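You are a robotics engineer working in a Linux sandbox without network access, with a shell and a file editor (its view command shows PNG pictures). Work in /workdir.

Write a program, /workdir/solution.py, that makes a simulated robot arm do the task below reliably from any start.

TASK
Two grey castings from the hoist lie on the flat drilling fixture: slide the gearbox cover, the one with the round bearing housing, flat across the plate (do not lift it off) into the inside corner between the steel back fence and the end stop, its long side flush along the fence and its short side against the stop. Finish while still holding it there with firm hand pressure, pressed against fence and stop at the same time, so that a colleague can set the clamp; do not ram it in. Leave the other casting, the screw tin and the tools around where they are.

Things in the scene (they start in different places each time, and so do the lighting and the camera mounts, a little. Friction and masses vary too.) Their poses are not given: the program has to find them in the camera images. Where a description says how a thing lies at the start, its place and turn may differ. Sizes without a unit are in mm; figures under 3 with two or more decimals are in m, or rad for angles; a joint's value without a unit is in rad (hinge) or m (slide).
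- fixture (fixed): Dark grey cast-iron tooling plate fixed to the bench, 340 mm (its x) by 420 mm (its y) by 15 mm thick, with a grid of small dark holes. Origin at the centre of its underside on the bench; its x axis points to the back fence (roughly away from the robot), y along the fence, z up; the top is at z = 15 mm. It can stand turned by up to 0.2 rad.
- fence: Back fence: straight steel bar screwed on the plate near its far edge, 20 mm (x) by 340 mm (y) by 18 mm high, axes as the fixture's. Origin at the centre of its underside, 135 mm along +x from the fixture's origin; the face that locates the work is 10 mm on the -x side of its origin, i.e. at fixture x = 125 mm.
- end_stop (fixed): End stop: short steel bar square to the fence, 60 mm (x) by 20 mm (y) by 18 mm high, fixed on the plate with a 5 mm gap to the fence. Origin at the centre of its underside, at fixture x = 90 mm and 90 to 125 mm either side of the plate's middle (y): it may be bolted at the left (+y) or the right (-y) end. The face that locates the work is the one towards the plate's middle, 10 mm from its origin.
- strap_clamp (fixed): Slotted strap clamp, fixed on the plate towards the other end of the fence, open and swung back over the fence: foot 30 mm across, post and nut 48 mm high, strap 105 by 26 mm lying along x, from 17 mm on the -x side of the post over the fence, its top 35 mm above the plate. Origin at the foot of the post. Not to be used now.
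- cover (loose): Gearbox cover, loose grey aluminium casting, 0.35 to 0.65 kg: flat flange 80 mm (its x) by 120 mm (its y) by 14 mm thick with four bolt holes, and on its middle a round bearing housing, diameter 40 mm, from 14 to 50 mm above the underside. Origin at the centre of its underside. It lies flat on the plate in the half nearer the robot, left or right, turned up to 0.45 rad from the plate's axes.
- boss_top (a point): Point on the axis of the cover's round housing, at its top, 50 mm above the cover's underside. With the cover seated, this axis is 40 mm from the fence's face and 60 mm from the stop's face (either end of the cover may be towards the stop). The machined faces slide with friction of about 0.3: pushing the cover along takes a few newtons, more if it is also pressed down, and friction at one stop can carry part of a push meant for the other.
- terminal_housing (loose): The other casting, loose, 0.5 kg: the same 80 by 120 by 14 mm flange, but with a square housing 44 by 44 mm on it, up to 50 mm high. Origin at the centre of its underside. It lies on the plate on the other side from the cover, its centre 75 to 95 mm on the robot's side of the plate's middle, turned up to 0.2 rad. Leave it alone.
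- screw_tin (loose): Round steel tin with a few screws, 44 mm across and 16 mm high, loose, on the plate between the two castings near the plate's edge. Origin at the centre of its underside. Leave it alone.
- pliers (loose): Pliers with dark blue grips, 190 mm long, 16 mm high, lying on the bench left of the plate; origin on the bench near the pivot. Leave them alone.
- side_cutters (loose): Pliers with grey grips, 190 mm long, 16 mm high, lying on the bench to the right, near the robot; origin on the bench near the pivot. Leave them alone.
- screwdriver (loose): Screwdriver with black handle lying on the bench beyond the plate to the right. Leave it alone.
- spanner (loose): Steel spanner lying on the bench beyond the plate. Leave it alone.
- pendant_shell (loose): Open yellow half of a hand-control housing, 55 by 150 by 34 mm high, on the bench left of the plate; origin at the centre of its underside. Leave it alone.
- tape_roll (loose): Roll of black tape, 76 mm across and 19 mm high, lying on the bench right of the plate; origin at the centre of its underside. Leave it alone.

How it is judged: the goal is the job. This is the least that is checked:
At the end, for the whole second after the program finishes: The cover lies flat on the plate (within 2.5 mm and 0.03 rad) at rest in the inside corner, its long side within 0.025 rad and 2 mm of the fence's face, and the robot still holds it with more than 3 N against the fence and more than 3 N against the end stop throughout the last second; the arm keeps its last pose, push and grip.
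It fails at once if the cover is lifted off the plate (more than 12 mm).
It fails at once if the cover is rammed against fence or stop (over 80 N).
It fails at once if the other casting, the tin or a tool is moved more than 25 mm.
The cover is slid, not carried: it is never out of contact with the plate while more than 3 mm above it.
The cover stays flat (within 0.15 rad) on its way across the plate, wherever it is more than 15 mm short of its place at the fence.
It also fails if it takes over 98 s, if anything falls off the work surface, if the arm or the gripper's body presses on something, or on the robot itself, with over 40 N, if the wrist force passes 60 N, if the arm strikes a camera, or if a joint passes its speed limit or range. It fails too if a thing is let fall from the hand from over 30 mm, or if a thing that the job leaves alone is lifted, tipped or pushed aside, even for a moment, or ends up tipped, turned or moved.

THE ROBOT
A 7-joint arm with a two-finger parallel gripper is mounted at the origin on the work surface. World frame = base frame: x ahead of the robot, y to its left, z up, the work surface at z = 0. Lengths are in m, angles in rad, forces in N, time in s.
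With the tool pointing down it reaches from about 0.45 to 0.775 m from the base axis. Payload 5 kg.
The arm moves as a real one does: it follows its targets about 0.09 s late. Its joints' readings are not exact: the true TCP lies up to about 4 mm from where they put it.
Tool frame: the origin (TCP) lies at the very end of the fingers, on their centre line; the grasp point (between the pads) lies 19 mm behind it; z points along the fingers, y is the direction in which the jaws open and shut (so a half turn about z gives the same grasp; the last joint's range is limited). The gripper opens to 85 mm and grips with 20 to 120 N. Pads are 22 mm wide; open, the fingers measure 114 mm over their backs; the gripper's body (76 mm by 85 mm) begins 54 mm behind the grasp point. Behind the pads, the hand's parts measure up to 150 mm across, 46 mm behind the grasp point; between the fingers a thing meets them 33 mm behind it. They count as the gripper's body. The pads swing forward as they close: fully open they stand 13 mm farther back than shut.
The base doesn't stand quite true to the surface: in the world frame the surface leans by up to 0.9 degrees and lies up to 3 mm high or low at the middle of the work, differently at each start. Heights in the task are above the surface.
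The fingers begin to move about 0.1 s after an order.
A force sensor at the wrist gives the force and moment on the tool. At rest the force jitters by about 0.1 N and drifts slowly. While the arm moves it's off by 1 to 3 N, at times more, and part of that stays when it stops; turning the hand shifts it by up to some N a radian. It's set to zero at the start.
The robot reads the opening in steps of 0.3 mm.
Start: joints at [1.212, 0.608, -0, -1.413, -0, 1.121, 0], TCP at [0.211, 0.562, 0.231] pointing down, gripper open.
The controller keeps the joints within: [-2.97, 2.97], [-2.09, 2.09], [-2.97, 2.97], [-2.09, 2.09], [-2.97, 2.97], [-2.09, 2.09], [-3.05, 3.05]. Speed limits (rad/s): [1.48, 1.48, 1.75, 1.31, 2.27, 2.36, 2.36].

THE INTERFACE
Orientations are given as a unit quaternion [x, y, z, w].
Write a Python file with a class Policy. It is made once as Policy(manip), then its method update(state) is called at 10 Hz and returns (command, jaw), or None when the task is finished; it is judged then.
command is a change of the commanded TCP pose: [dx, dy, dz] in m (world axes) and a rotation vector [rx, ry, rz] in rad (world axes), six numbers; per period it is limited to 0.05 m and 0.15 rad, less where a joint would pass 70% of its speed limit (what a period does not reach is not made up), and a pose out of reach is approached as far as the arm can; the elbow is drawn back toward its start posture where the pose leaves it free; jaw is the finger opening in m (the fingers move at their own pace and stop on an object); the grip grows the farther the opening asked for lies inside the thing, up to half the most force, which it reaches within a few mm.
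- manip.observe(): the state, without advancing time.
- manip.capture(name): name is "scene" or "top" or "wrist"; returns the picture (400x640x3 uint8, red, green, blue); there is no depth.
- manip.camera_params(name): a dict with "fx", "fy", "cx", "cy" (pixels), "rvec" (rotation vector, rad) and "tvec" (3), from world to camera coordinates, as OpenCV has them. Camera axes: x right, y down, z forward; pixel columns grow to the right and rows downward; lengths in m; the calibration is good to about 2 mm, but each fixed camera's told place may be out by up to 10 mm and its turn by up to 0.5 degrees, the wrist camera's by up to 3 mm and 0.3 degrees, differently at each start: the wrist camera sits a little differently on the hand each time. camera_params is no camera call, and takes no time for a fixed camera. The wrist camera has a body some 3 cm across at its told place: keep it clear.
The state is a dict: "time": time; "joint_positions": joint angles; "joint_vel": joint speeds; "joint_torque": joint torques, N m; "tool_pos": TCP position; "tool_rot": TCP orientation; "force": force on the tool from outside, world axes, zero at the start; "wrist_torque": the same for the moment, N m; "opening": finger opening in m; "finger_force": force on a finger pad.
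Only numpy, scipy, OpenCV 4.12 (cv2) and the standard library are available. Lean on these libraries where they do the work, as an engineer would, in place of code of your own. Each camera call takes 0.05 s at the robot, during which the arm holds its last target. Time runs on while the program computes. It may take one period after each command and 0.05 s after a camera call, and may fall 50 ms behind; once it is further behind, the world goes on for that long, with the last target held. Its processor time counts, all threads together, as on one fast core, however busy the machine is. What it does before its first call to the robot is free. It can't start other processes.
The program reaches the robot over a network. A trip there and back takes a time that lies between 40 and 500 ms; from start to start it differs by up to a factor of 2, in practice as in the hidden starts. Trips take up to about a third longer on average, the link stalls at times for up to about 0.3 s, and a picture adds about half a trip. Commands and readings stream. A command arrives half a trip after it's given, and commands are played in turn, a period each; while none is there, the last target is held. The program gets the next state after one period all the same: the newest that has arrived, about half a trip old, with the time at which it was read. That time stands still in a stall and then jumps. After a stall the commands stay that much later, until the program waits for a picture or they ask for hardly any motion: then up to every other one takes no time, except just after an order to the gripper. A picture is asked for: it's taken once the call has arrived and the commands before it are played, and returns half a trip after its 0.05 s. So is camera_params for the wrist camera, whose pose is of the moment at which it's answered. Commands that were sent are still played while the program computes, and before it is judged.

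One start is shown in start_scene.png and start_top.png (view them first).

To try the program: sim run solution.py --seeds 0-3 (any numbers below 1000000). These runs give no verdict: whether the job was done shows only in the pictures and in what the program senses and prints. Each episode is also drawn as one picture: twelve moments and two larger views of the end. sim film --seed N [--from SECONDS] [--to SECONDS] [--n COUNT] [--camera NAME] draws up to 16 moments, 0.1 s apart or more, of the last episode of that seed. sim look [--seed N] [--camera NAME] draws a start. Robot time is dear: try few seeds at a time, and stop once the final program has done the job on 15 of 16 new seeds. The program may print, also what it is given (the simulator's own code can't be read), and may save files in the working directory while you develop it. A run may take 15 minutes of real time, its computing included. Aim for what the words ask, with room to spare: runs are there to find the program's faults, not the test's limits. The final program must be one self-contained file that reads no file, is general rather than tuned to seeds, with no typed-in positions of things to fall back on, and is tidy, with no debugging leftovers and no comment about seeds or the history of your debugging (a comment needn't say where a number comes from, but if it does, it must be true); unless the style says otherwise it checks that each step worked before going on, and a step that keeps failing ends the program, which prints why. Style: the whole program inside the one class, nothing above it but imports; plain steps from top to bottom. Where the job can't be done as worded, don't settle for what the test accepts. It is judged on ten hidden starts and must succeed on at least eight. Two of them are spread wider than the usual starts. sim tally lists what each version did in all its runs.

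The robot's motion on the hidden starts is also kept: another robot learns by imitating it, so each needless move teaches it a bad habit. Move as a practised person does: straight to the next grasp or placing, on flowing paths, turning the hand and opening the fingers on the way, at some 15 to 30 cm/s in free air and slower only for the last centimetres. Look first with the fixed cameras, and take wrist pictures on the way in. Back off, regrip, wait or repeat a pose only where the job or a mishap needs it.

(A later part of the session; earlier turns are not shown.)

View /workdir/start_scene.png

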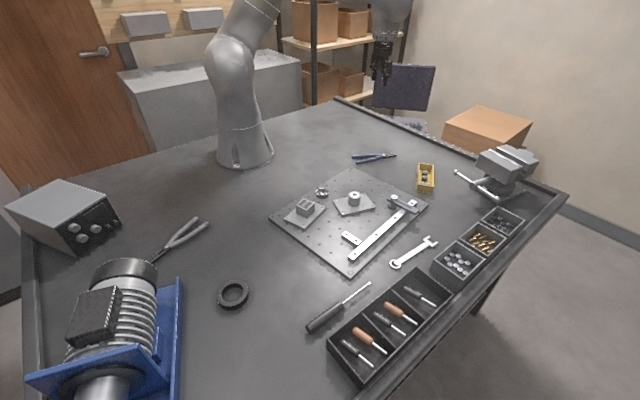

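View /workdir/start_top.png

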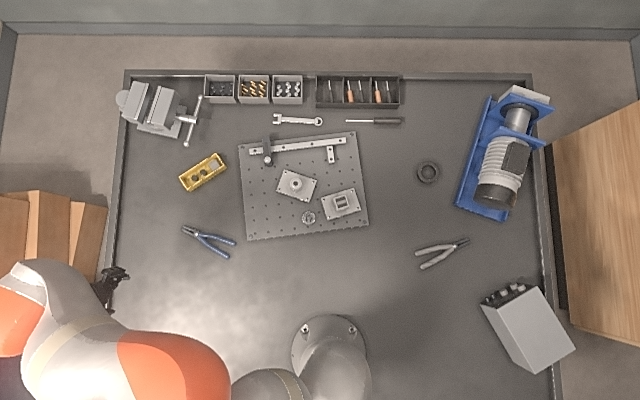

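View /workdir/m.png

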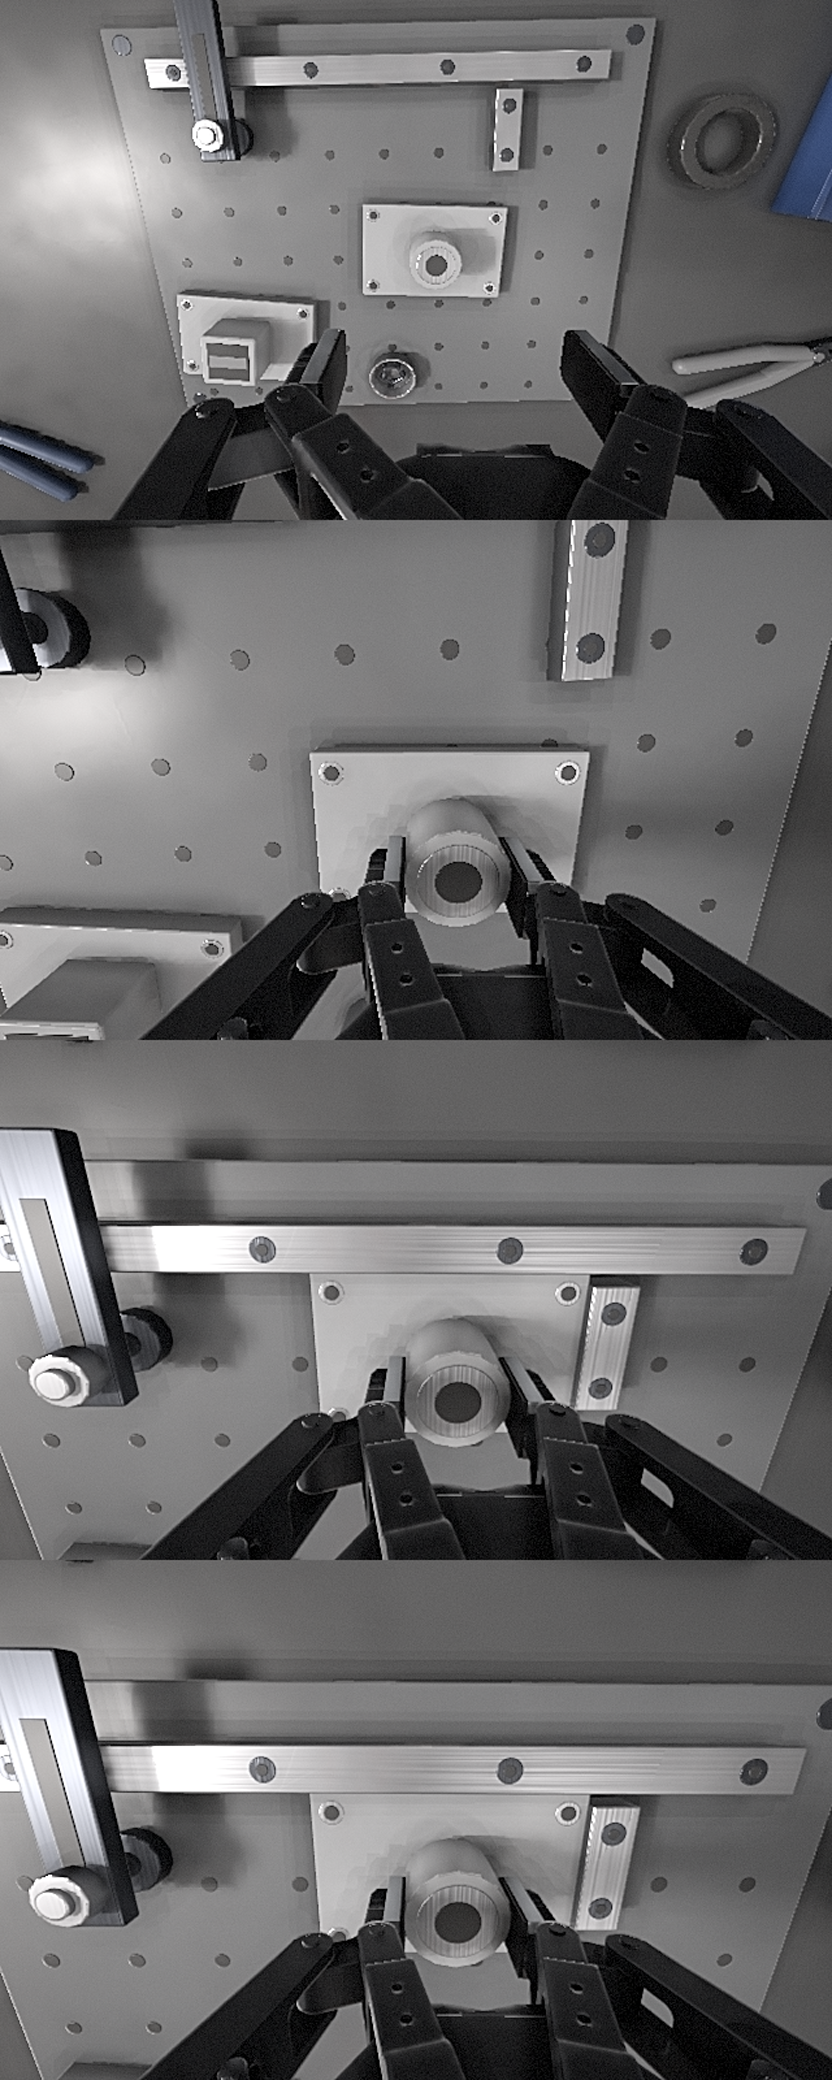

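```bash
cd /workdir; cat > solution.py <<'E'
from collections import deque

import cv2
import numpy as np
from scipy.ndimage import map_coordinates
from scipy.optimize import least_squares
from scipy.spatial.transform import Rotation


class Policy:
    """Grip the cover by its round housing, slide it into the fixture's corner and hold it pressed there.

    A thing's pose is (x, y, yaw); the hand always points down and its pose is (x, y, z, yaw).
    An outline is (points, outward normals); a view is (log brightness, projection matrix).
    """

    # Half sizes (x, y), and heights of the top faces above the bench.
    PLATE, FLANGE, FENCE, STOP = (0.170, 0.210), (0.040, 0.060), (0.010, 0.170), (0.030, 0.010)
    PLATE_Z, FLANGE_Z, TIN_Z, BAR_Z, NUT_Z, BOSS_Z = 0.015, 0.029, 0.031, 0.033, 0.063, 0.065
    FENCE_X, STOP_X, BOSS_WIDTH, TIN_RADIUS = 0.135, 0.090, 0.040, 0.022

    PERIOD = 0.1
    JAW_OPEN, JAW_READY, JAW_GRIP = 0.085, 0.066, 0.030
    STANDOFF = 0.003  # the slide ends this far from fence and stop; the rest is done by feel
    PUSH = 20.0       # N towards fence and stop each, well above what friction can carry
    PRESS = 7.0       # N down, which keeps the cover on the plate

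    class Failed(Exception):
        """A step did not work and the job cannot go on."""

    def __init__(self, manip):
        cv2.setNumThreads(1)
        self.manip = manip
        self.state = None
        self.hand = None           # commanded hand pose
        self.jaw = self.JAW_OPEN
        self.things = None         # poses by name
        self.side = None           # +1 if the stop is at the fixture's +y end, else -1
        self.rise = 0.0            # height of the plate above its nominal height
        self.lag = None            # periods until a command shows in the readings
        self.zero = np.zeros(4)    # force and yaw moment read with the hand free
        self.steps = self.job()

    def update(self, state):
        self.fresh = self.state is None or state["time"] > self.state["time"]
        self.state = state
        try:
            return next(self.steps, None)
        except self.Failed as reason:
            print("Stopped:", reason)
            return None

    # ---------------------------------------------------------------- the steps

    def job(self):
        ahead = Rotation.from_quat(self.state["tool_rot"]).apply([1, 0, 0])
        self.hand = np.array([*self.state["tool_pos"], np.arctan2(ahead[1], ahead[0])])
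        if not any(self.survey(self.look(camera)) for camera in ("top", "top", "scene")):
            raise self.Failed("the fixed cameras do not show the fixture and both castings clearly")
        for _ in range(3):
            yield from self.approach()
            if not any(self.measure(self.look("wrist")) for _ in range(3)):
                raise self.Failed("the wrist camera does not show cover, fence and stop clearly")
            if (yield from self.descend()) and (yield from self.grip()):
                break
            yield from self.release()
        else:
            raise self.Failed("no good grip on the cover's housing in three tries")
        seated = self.seated_hand()
        yield from self.slide(seated)
        yield from self.seat(seated)

    def survey(self, view):
        """Find the fixture and everything on it from a fixed camera. True if all is clear."""
        bar, block, flange = self.rectangle(self.FENCE), self.rectangle(self.STOP), self.rectangle(self.FLANGE)

        # The fence is sought over the arm's whole reach ahead; the plate's edges fix the place along it.
        fence_score, fence = self.search(view, bar, self.BAR_Z, (0.66, 0, 0), (0.19, 0.32),
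                                         np.linspace(-0.36, 0.36, 31), cell=0.004)[0]
        fence = self.fit(view, bar, self.BAR_Z, fence)[0]
        _, plate = self.search(view, self.rectangle(self.PLATE), self.PLATE_Z,
                               self.shifted(fence, -self.FENCE_X, 0), (0.006, 0.06), bright=False)[0]
        plate = self.shifted(fence, -self.FENCE_X, self.to_local(fence, plate[:2])[1])

        stop_score, stop = self.search(view, block, self.BAR_Z, self.shifted(plate, self.STOP_X, 0), (0.004, 0.155))[0]
        self.side = np.sign(self.to_local(plate, stop[:2])[1])
        clamp_score, clamp = self.search(view, self.circle(0.011), self.NUT_Z,
                                         self.shifted(plate, 0.085, -self.side * 0.11), (0.02, 0.06))[0]
        tin_score, tin = self.search(view, self.circle(self.TIN_RADIUS), self.TIN_Z,
                                     self.shifted(plate, -0.125, 0), (0.025, 0.05), cell=0.002, bright=False)[0]

        flanges = self.search(view, flange, self.FLANGE_Z, self.shifted(plate, -0.05, 0), (0.10, 0.20),
                              np.linspace(-0.72, 0.72, 25), count=2)
        if min(fence_score, stop_score, clamp_score, flanges[1][0]) < 0.45 or tin_score < 0.08:
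            return False
        castings = [self.fit(view, flange, self.FLANGE_Z, pose)[0] for _, pose in flanges]
        other, cover = sorted(castings, key=lambda pose: self.ring_brightness(view, pose))
        self.things = dict(plate=plate, stop=stop, cover=cover, other=other, clamp=clamp, tin=tin)
        return self.ring_brightness(view, cover) - self.ring_brightness(view, other) > 0.15

    def approach(self):
        """Swing in to where the wrist camera sees cover, fence and stop, and time the link on the way."""
        plate = self.things["plate"]
        x, y = self.to_local(plate, self.things["cover"][:2])
        stop_y = self.to_local(plate, self.things["stop"][:2])[1]
        x, y, yaw = self.shifted(plate, max(x, -0.02), np.clip(y, stop_y - 0.22, stop_y + 0.22))
        end = np.array([x, y, 0.20, yaw])
        third = (end - self.hand) / 3
        bow = np.array([0.3, 0, 0.1, 0]) * np.linalg.norm(third[:2])
        targets = self.timed(self.curve(self.hand, self.hand + third + bow, end - third + bow, end), 0.29, 0.7)
        lags = []
        for sent, target in enumerate(targets):
            lags.append(sent - np.linalg.norm(targets[:, :3] - self.state["tool_pos"], axis=1).argmin())
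            yield self.step_to(target)
        yield self.step_to(end)
        self.lag = self.lag or max(3, int(np.median(lags)))

    def measure(self, view):
        """Refine cover, fence and stop from the wrist camera. True if all three are clear."""
        bar, block, flange = self.rectangle(self.FENCE), self.rectangle(self.STOP), self.rectangle(self.FLANGE)
        _, cover = self.search(view, flange, self.FLANGE_Z, self.things["cover"], (0.035, 0.035),
                               (-0.04, 0, 0.04), cell=0.002)[0]
        cover, height, cover_seen = self.fit(view, flange, self.FLANGE_Z, cover, free_height=True)
        rise = height - self.FLANGE_Z
        if cover_seen < 0.55 or abs(rise) > 0.015:
            return False
        shift = (cover - self.things["cover"]) * (1, 1, 0)
        things = {name: pose + shift for name, pose in self.things.items()}

        z = self.BAR_Z + rise
        _, fence = self.search(view, bar, z, self.shifted(things["plate"], self.FENCE_X, 0), (0.012, 0.008),
                               (-0.015, 0, 0.015), cell=0.002)[0]
        fence, _, fence_seen = self.fit(view, bar, z, fence)
        _, stop = self.search(view, block, z, things["stop"], (0.012, 0.012), cell=0.001)[0]
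        stop, _, stop_seen = self.fit(view, block, z, stop)
        if fence_seen < 0.3 or stop_seen < 0.4:
            return False
        self.things = dict(things, cover=cover, stop=stop, plate=self.shifted(fence, -self.FENCE_X, 0))
        self.rise = rise
        self.hand_to_picture = view[1] @ self.hand_frame()
        return True

    def descend(self):
        """Lower the fingers round the housing, square to the flange. True if nothing was in the way."""
        x, y, yaw = self.things["cover"]
        end = np.array([x, y, self.FLANGE_Z + self.rise + 0.009, yaw])
        path = self.curve(self.hand, end + (0, 0, 0.11, 0), end + (0, 0, 0.08, 0), end)
        self.jaw = self.JAW_READY
        for target in self.timed(path, 0.22, 0.4):
            if np.linalg.norm(self.load()[:3]) > 12:
                return False
            yield self.step_to(target)
        return True

    def grip(self):
        """Close on the housing and see how the cover lies in the hand. True if it is held well."""
        self.jaw = self.JAW_GRIP
        free = []
        for _ in range(4):
            if self.state["opening"] > self.BOSS_WIDTH + 0.015:
                free.append(self.load())
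            yield self.step_to(self.hand)
        if free:
            self.zero = self.zero + np.median(free, axis=0)

        view = self.brightness("wrist"), self.hand_to_picture @ np.linalg.inv(self.hand_frame())
        flange, z = self.rectangle(self.FLANGE), self.FLANGE_Z + self.rise
        points, normals = flange
        in_sight = points[:, 0] > -0.015
        flange = points[in_sight], normals[in_sight]
        _, cover = self.search(view, flange, z, self.things["cover"], (0.01, 0.014), (-0.03, 0, 0.03), cell=0.001)[0]
        cover, _, seen = self.fit(view, flange, z, cover, free_height=True)
        if seen < 0.5:
            return False
        self.things["cover"] = cover

        for _ in range(15):
            yield self.step_to(self.hand)
            if self.state["finger_force"] > 30:
                return abs(self.state["opening"] - self.BOSS_WIDTH) < 0.004
        return False

    def release(self):
        """Let go after a bad grip, so that the hand can rise without the cover."""
        self.jaw = self.JAW_OPEN
        for _ in range(20):
            yield self.step_to([*self.hand[:2], max(self.hand[2], self.state["tool_pos"][2]), self.hand[3]])
            if self.state["opening"] > self.JAW_READY:
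                return
        raise self.Failed("the fingers do not open")

    def seated_hand(self):
        """The hand pose that puts the held cover in the corner."""
        plate = self.things["plate"]
        stop_y = self.to_local(plate, self.things["stop"][:2])[1]
        corner = self.shifted(plate, self.FENCE_X - self.FENCE[0] - self.FLANGE[0],
                              stop_y - self.side * (self.STOP[1] + self.FLANGE[1]))
        cover = self.things["cover"]
        x, y = self.to_world(corner, self.to_local(cover, self.hand[:2]))
        return np.array([x, y, self.hand[2], self.hand[3] + corner[2] - cover[2]])

    def slide(self, seated):
        """Slide the cover to just short of the corner, following the plate's lean with light pressure."""
        short = self.turned((-self.STANDOFF, -self.side * self.STANDOFF), self.things["plate"][2])
        trace = deque(maxlen=15)
        for target in self.timed(self.plan(seated + (*short, 0, 0)), 0.09, 0.13):
            load, position = self.load(), self.state["tool_pos"]
            if np.linalg.norm(load[:2]) > 18 + 0.5 * max(load[2], 0):
                yield self.step_to([*position, self.hand[3]])
                raise self.Failed("the cover ran into something on its way across the plate")
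            if self.state["finger_force"] < 10:
                raise self.Failed("the cover slipped out of the fingers")
            if self.fresh or not trace:
                trace.appendleft(position + (0, 0, 1e-5 * (load[2] - self.PRESS)))
            # The stiff arm turns a quarter of a millimetre into the downward pressure.
            target[2] = self.surface_height(np.array(trace), target[:2]) - 0.00025
            yield self.step_to(target)

    def seat(self, seated):
        """Feel into the corner, turn the cover flush, and finish once the push on both faces is steady."""
        yaw = self.things["plate"][2]
        wanted = np.array([-self.PUSH, -self.side * self.PUSH, self.PRESS, 0])
        give = np.array([7e-5, 1e-4, 2e-5, 0.012])  # m/N and rad/(N m)
        most = np.array([5e-4, 5e-4, 3e-4, 0.004])  # per period
        unseen = deque([np.zeros(4)], maxlen=self.lag)
        calm = 0
        for tick in range(200):
            load = self.load()
            error = np.array([*self.turned(load[:2], -yaw), *load[2:]]) - wanted
            if self.state["finger_force"] < 10:
                raise self.Failed("the cover slipped out of the fingers")
            move = np.zeros(4)
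            if self.fresh:
                calm = calm + 1 if np.all(np.abs(error) < (2.5, 2.5, 3.5, 0.3)) else 0
                if calm >= self.lag:
                    break
                if tick < self.lag:
                    error[2:] = 0  # these readings still belong to the slide
                # Moves that the readings do not show yet count as made, so the delay causes no overshoot.
                move = np.clip(0.5 * (give * error - np.sum(unseen, axis=0)), -most, most)
                unseen.append(move)
            yield self.step_to(self.hand + (*self.turned(move[:2], yaw), *move[2:]))
        else:
            raise self.Failed("the push against fence and stop did not settle")
        short = 1000 * self.turned(seated[:2] - self.state["tool_pos"][:2], -yaw) * (1, self.side)
        where = f"{short[0]:.1f} and {short[1]:.1f} mm short of where the camera put fence and stop"
        if np.abs(short).max() > 6:
            raise self.Failed(f"the cover came to rest {where}")
        push = np.abs(error + wanted)
        print(f"Holding the cover: {push[0]:.0f} N to the fence, {push[1]:.0f} N to the stop, {where}.")

    # ---------------------------------------------------------------- motion and touch

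    def step_to(self, target):
        """The command that takes the hand to `target` in one period."""
        change = target - self.hand
        self.hand = np.array(target)
        return np.array([*change[:3], 0, 0, change[3]]), self.jaw

    def load(self):
        """Force on the hand and the moment about the vertical."""
        return np.array([*self.state["force"], self.state["wrist_torque"][2]]) - self.zero

    def plan(self, end):
        """A short, smooth hand path to `end` on which the cover's flange keeps clear of all else."""
        shapes = dict(stop=self.rectangle(self.STOP), other=self.rectangle(self.FLANGE),
                      clamp=self.circle(0.018), tin=self.circle(self.TIN_RADIUS))
        obstacles = [self.to_world(self.things[name], points) for name, (points, _) in shapes.items()]
        start, cover = self.hand, self.things["cover"]
        held_at = self.to_local(cover, start[:2])

        def path_for(controls, count):
            first, second = np.insert(controls.reshape(2, 3), 2, start[2], axis=1)
            return self.curve(start, first, second, end, count)

        def cost(controls):
            path = path_for(controls, 24)
            to_go = np.linalg.norm(path[:, :2] - end[:2], axis=1)
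            margin = np.minimum(0.015, self.STANDOFF + 0.15 * to_go)
            terms = [(np.diff(path, axis=0) * (1, 1, 0, 0.15)).ravel()]
            for points in obstacles:
                local = self.turned(points - path[:, None, :2], start[3] - cover[2] - path[:, 3:]) + held_at
                gap = (np.abs(local) - self.FLANGE).max(axis=2).min(axis=1)
                terms.append(4 * np.maximum(margin - gap, 0))
            return np.concatenate(terms)

        lane = self.shifted(end[[0, 1, 3]], -0.09, -self.side * 0.012)
        best = least_squares(cost, np.tile(lane, 2), x_scale=np.tile((0.01, 0.01, 0.1), 2), ftol=1e-3, max_nfev=15)
        return path_for(best.x, 200)

    @staticmethod
    def surface_height(trace, xy):
        """Height at `xy` of the plane through the hand's recent positions (newest first), level where unknown."""
        weights = 0.8 ** np.arange(len(trace))
        rows = np.column_stack([trace[:, :2] - xy, np.ones(len(trace))]) * weights[:, None]
        rows = np.vstack([rows, 0.005 * np.eye(2, 3)])
        return np.linalg.lstsq(rows, np.append(trace[:, 2] * weights, (0, 0)), rcond=None)[0][2]

    @staticmethod
    def curve(a, b, c, d, count=200):
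        """Points on a cubic Bezier curve."""
        u = np.linspace(0, 1, count)[:, None]
        return (1 - u) ** 3 * a + 3 * (1 - u) ** 2 * u * b + 3 * (1 - u) * u ** 2 * c + u ** 3 * d

    def timed(self, path, speed, acceleration):
        """One hand pose per period along `path`, from rest to rest."""
        lengths = np.linalg.norm(np.diff(path, axis=0) * (1, 1, 1, 0.1), axis=1) + 1e-9
        along = np.append(0, np.cumsum(lengths))
        speeds = np.minimum(speed, np.sqrt(2 * acceleration * np.minimum(along, along[-1] - along)))
        times = np.append(0, np.cumsum(2 * lengths / (speeds[1:] + speeds[:-1])))
        ticks = np.linspace(0, times[-1], int(times[-1] / self.PERIOD) + 2)[1:]
        return np.column_stack([np.interp(ticks, times, column) for column in path.T])

    # ---------------------------------------------------------------- vision

    def brightness(self, camera):
        grey = cv2.cvtColor(self.manip.capture(camera), cv2.COLOR_RGB2GRAY)
        return cv2.GaussianBlur(np.log(grey.astype(np.float32) + 10), (0, 0), 0.6)

    def look(self, camera):
        grey = self.brightness(camera)
        p = self.manip.camera_params(camera)
        lens = np.array([[p["fx"], 0, p["cx"]], [0, p["fy"], p["cy"]], [0, 0, 1]])
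        rotation = Rotation.from_rotvec(np.ravel(p["rvec"])).as_matrix()
        return grey, lens @ np.column_stack([rotation, np.ravel(p["tvec"])])

    @staticmethod
    def project(view, xy, z):
        matrix = view[1]
        uvw = xy @ matrix[:, :2].T + z * matrix[:, 2] + matrix[:, 3]
        return uvw[:, :2] / uvw[:, 2:]

    @staticmethod
    def sample(view, uv):
        """Brightness at pixel positions; NaN outside the picture."""
        return map_coordinates(view[0], [uv[..., 1], uv[..., 0]], order=1, cval=np.nan)

    def ring_brightness(self, view, pose):
        """A housing's top against its flange: bright round the cover's bore, dark in the square one's pocket."""
        ring = self.project(view, self.to_world(pose, self.circle(0.014)[0]), self.BOSS_Z)
        rim = self.project(view, self.to_world(pose, 0.88 * self.rectangle(self.FLANGE)[0]), self.FLANGE_Z)
        return np.percentile(self.sample(view, ring), 25) - np.median(self.sample(view, rim))

    def search(self, view, outline, z, middle, reach, turns=(0.0,), cell=0.003, bright=True, count=1):
        """The best separate (score, pose) matches of an outline at height z within `reach` of the pose `middle`.

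        Edge directions are matched in a plan view; unless `bright`, either side of an edge may be the lighter.
        """
        def directions(x, y):
            return np.stack([x, y] if bright else [x * x - y * y, 2 * x * y], axis=-1)

        grey, matrix = view
        points, normals = outline
        half = np.ceil(np.abs(points).max(axis=0) / cell).astype(int)
        span = np.ceil(np.array(reach) / cell).astype(int)
        kernel = np.zeros((*(2 * half[::-1] + 1), 2), np.float32)
        column, row = (np.round(points / cell).astype(int) + half).T
        np.add.at(kernel, (row, column), directions(*-normals.T) / len(points))
        peaks = []
        for turn in turns:
            frame = np.add(middle, (0, 0, turn))
            c, s = cell * np.cos(frame[2]), cell * np.sin(frame[2])
            x, y = self.to_world(frame, -cell * (span + half))
            plan = cv2.warpPerspective(grey, matrix @ [[c, -s, x], [s, c, y], [0, 0, z], [0, 0, 1]],
                                       2 * (span + half) + 1, flags=cv2.INTER_LINEAR | cv2.WARP_INVERSE_MAP,
                                       borderMode=cv2.BORDER_REPLICATE)
            gx, gy = cv2.Sobel(plan, -1, 1, 0), cv2.Sobel(plan, -1, 0, 1)
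            strength = cv2.magnitude(gx, gy) + 0.3
            scores = cv2.matchTemplate(directions(gx / strength, gy / strength), kernel, cv2.TM_CCORR)
            for _ in range(count):
                _, score, _, place = cv2.minMaxLoc(scores)
                peaks.append((score, self.shifted(frame, *(cell * (place - span)))))
                cv2.circle(scores, place, int(0.08 / cell), -1, cv2.FILLED)
        best = []
        for score, pose in sorted(peaks, key=lambda peak: -peak[0]):
            if all(np.linalg.norm(pose[:2] - kept[:2]) > 0.07 for _, kept in best):
                best.append((score, pose))
        return best[:count]

    def fit(self, view, outline, z, pose, free_height=False):
        """Fit a bright outline to the picture's edges: its pose, its height and the share of it that was seen."""
        points, normals = outline

        def pixels(values, outset=0.0):
            return self.project(view, self.to_world(values, points + outset * normals), values[3] if free_height else z)

        def misfit(values, edge, out, seen):
            return seen * np.sum((pixels(values) - edge) * out, axis=1)

        values = np.append(pose, z) if free_height else pose
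        for reach in (4.0, 2.0):
            at = pixels(values)
            out = pixels(values, 0.001) - at
            out /= np.linalg.norm(out, axis=1, keepdims=True)
            offsets = np.arange(-reach - 0.5, reach + 0.55, 0.1)
            profile = self.sample(view, at[:, None] + offsets[:, None] * out[:, None])
            drop = np.nan_to_num(profile[:, :-10] - profile[:, 10:])
            seen = drop.max(axis=1) > 0.03
            edge = at + offsets[5 + drop.argmax(axis=1), None] * out
            result = least_squares(misfit, values, args=(edge, out, seen), loss="soft_l1", f_scale=0.3,
                                   x_scale=0.01, ftol=1e-4, max_nfev=15)
            values = result.x
        return values[:3], values[3] if free_height else z, np.mean(seen & (np.abs(result.fun) < 1.2))

    # ---------------------------------------------------------------- geometry

    @staticmethod
    def rectangle(half):
        points, normals = [], []
        for normal in np.array([(1, 0), (-1, 0), (0, 1), (0, -1)]):
            along = np.abs(normal[::-1])
            length = along @ half - 0.002
            steps = np.linspace(-length, length, max(16, int(length / 0.002)))
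            points.append(normal * half + np.outer(steps, along))
            normals.append(np.tile(normal, (len(steps), 1)))
        return np.vstack(points), np.vstack(normals)

    @staticmethod
    def circle(radius):
        angles = np.linspace(0, 2 * np.pi, 36, endpoint=False)
        normals = np.column_stack([np.cos(angles), np.sin(angles)])
        return radius * normals, normals

    @staticmethod
    def turned(xy, angle):
        x, y = np.moveaxis(np.asarray(xy), -1, 0)
        c, s = np.cos(angle), np.sin(angle)
        return np.stack([c * x - s * y, s * x + c * y], axis=-1)

    def to_world(self, pose, xy):
        return self.turned(xy, pose[2]) + pose[:2]

    def to_local(self, pose, xy):
        return self.turned(xy - pose[:2], -pose[2])

    def shifted(self, pose, x, y):
        return np.array([*self.to_world(pose, (x, y)), pose[2]])

    def hand_frame(self):
        frame = np.eye(4)
        frame[:3, :3] = Rotation.from_rotvec([0, 0, self.hand[3]]).as_matrix()
        frame[:3, 3] = self.hand[:3]
        return frame
E
cat > t2.py <<'E'
import numpy as np,time,pickle,cv2
from solution import Policy
np.set_printoptions(precision=3,suppress=True,linewidth=200)
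d=pickle.load(open('data/p0.pkl','rb'))
class M:
    def capture(s,n): return s.im if s.im is not None else d[n][0]
    def camera_params(s,n): return d[n][1]
m=M(); m.im=None; p=Policy(m)
for n in('top','scene'): print(p.survey(p.look(n)),p.things)
ok=[]
for i in range(40):
    m.im=cv2.imread(f'looks/top_{i}.png')[...,::-1].copy(); ok.append(p.survey(p.look('top')))
print(sum(ok))
r=np.random.default_rng(0);U=r.uniform;res=[]
sh=dict(stop=p.rectangle(p.STOP),other=p.rectangle(p.FLANGE),clamp=p.circle(.015),tin=p.circle(.022),fence=p.rectangle(p.FENCE))
def gaps(path):
    o=[]
    for k,(pt,_) in sh.items():
        l=np.abs(p.turned(p.to_world(p.things[k],pt)-path[:,None,:2],-path[:,3:]))-p.FLANGE
        o.append((np.linalg.norm(np.maximum(l,0),axis=2)+np.minimum(l.max(2),0)).min(1))
    return np.array(o)
while len(res)<600:
    s,c=r.choice([-1,1],2);sy=s*U(.085,.13)
    p.things={k:np.array(v) for k,v in dict(plate=(0,0,0.),fence=(.135,0,0),stop=(.09,sy,0),clamp=(.09,-s*U(.085,.125),0),tin=(U(-.135,-.113),U(-.012,.012),0),other=(U(-.095,-.075),-c*U(.105,.14),U(-.2,.2)),cover=(U(-.125,.02),c*U(0,.15),U(-.6,.6))).items()}
    cv=p.things['cover'];p.side=s;p.hand=np.array([*cv[:2],0,cv[2]]);g0=gaps(p.hand[None])[:,0]
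    if g0.min()<.005: continue
    end=np.array([.082,sy-s*.073,0,0]);t=time.process_time();path=p.plan(end);t=time.process_time()-t
    g=gaps(path);far=np.linalg.norm(path[:,:2]-end[:2],axis=1)>.04
    res.append([g[:,far].min()*1e3,g.min()*1e3,g0.min()*1e3,g[:,far].min(1).argmin(),t,np.linalg.norm(np.diff(path[:,:2],axis=0),axis=1).sum()/np.linalg.norm(end[:2]-cv[:2]),np.abs(np.diff(path[:,3])).sum()-abs(cv[2]),*cv,sy])
res=np.array(res);print(res[np.argsort(res[:,0])[:12]]);print(np.percentile(res[:,:7],[0,5,50,95,100],axis=0))
E
OMP_NUM_THREADS=1 python3 t2.py
```

```text
True {'plate': array([ 0.511, -0.106, -0.203]), 'stop': array([ 0.624, -0.004, -0.203]), 'cover': array([ 0.493, -0.221, -0.094]), 'other': array([ 0.455,  0.023, -0.232]), 'clamp': array([ 0.579, -0.214, -0.203]), 'tin': array([ 0.377, -0.085, -0.203])}
False {'plate': array([ 0.511, -0.106, -0.203]), 'stop': array([ 0.624, -0.004, -0.203]), 'cover': array([ 0.493, -0.221, -0.094]), 'other': array([ 0.455,  0.023, -0.232]), 'clamp': array([ 0.579, -0.214, -0.203]), 'tin': array([ 0.377, -0.085, -0.203])}
40
[[ 5.078  3.     5.078  3.     0.032  1.005  0.    -0.048 -0.024  0.395 -0.11 ]
 [ 5.177  3.     5.177  0.     0.023  1.779  0.007  0.016 -0.086 -0.197 -0.105]
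 [ 5.185  3.     5.185  3.     0.03   1.209  0.028 -0.078  0.089 -0.195  0.109]
 [ 5.263  2.866  5.263  1.     0.024  1.113  0.019 -0.031 -0.012  0.271  0.11 ]
 [ 5.345  3.     5.345  0.     0.037  1.819  0.224  0.012  0.055 -0.067  0.091]
 [ 5.461  3.     5.461  3.     0.061  1.011  0.078 -0.055  0.061 -0.05  -0.121]
 [ 5.517  3.     5.517  0.     0.03   1.82   0.044  0.016 -0.105 -0.107 -0.13 ]
 [ 5.615  3.     5.615  0.     0.03   1.428  0.    -0.002  0.12   0.506  0.11 ]
 [ 5.621  3.     5.621  3.     0.026  1.18   0.    -0.104  0.086  0.329  0.114]
 [ 5.777  3.     5.777  3.     0.041  1.086  0.    -0.114 -0.102  0.359 -0.126]
 [ 5.91   3.     5.91   0.     0.038  1.773  0.     0.017  0.146 -0.588  0.12 ]
 [ 5.955  3.     5.955  3.     0.018  1.141  0.01  -0.092  0.085  0.102  0.128]]
[[ 5.078  2.506  5.078  0.     0.01   1.    -0.   ]
 [ 7.666  3.     7.67   0.     0.018  1.    -0.   ]
 [14.481  3.    31.27   0.     0.032  1.043  0.   ]
 [23.065  3.    64.234  3.     0.048  1.416  0.075]
 [30.483  3.    89.008  4.     0.068  1.82   0.258]]
```

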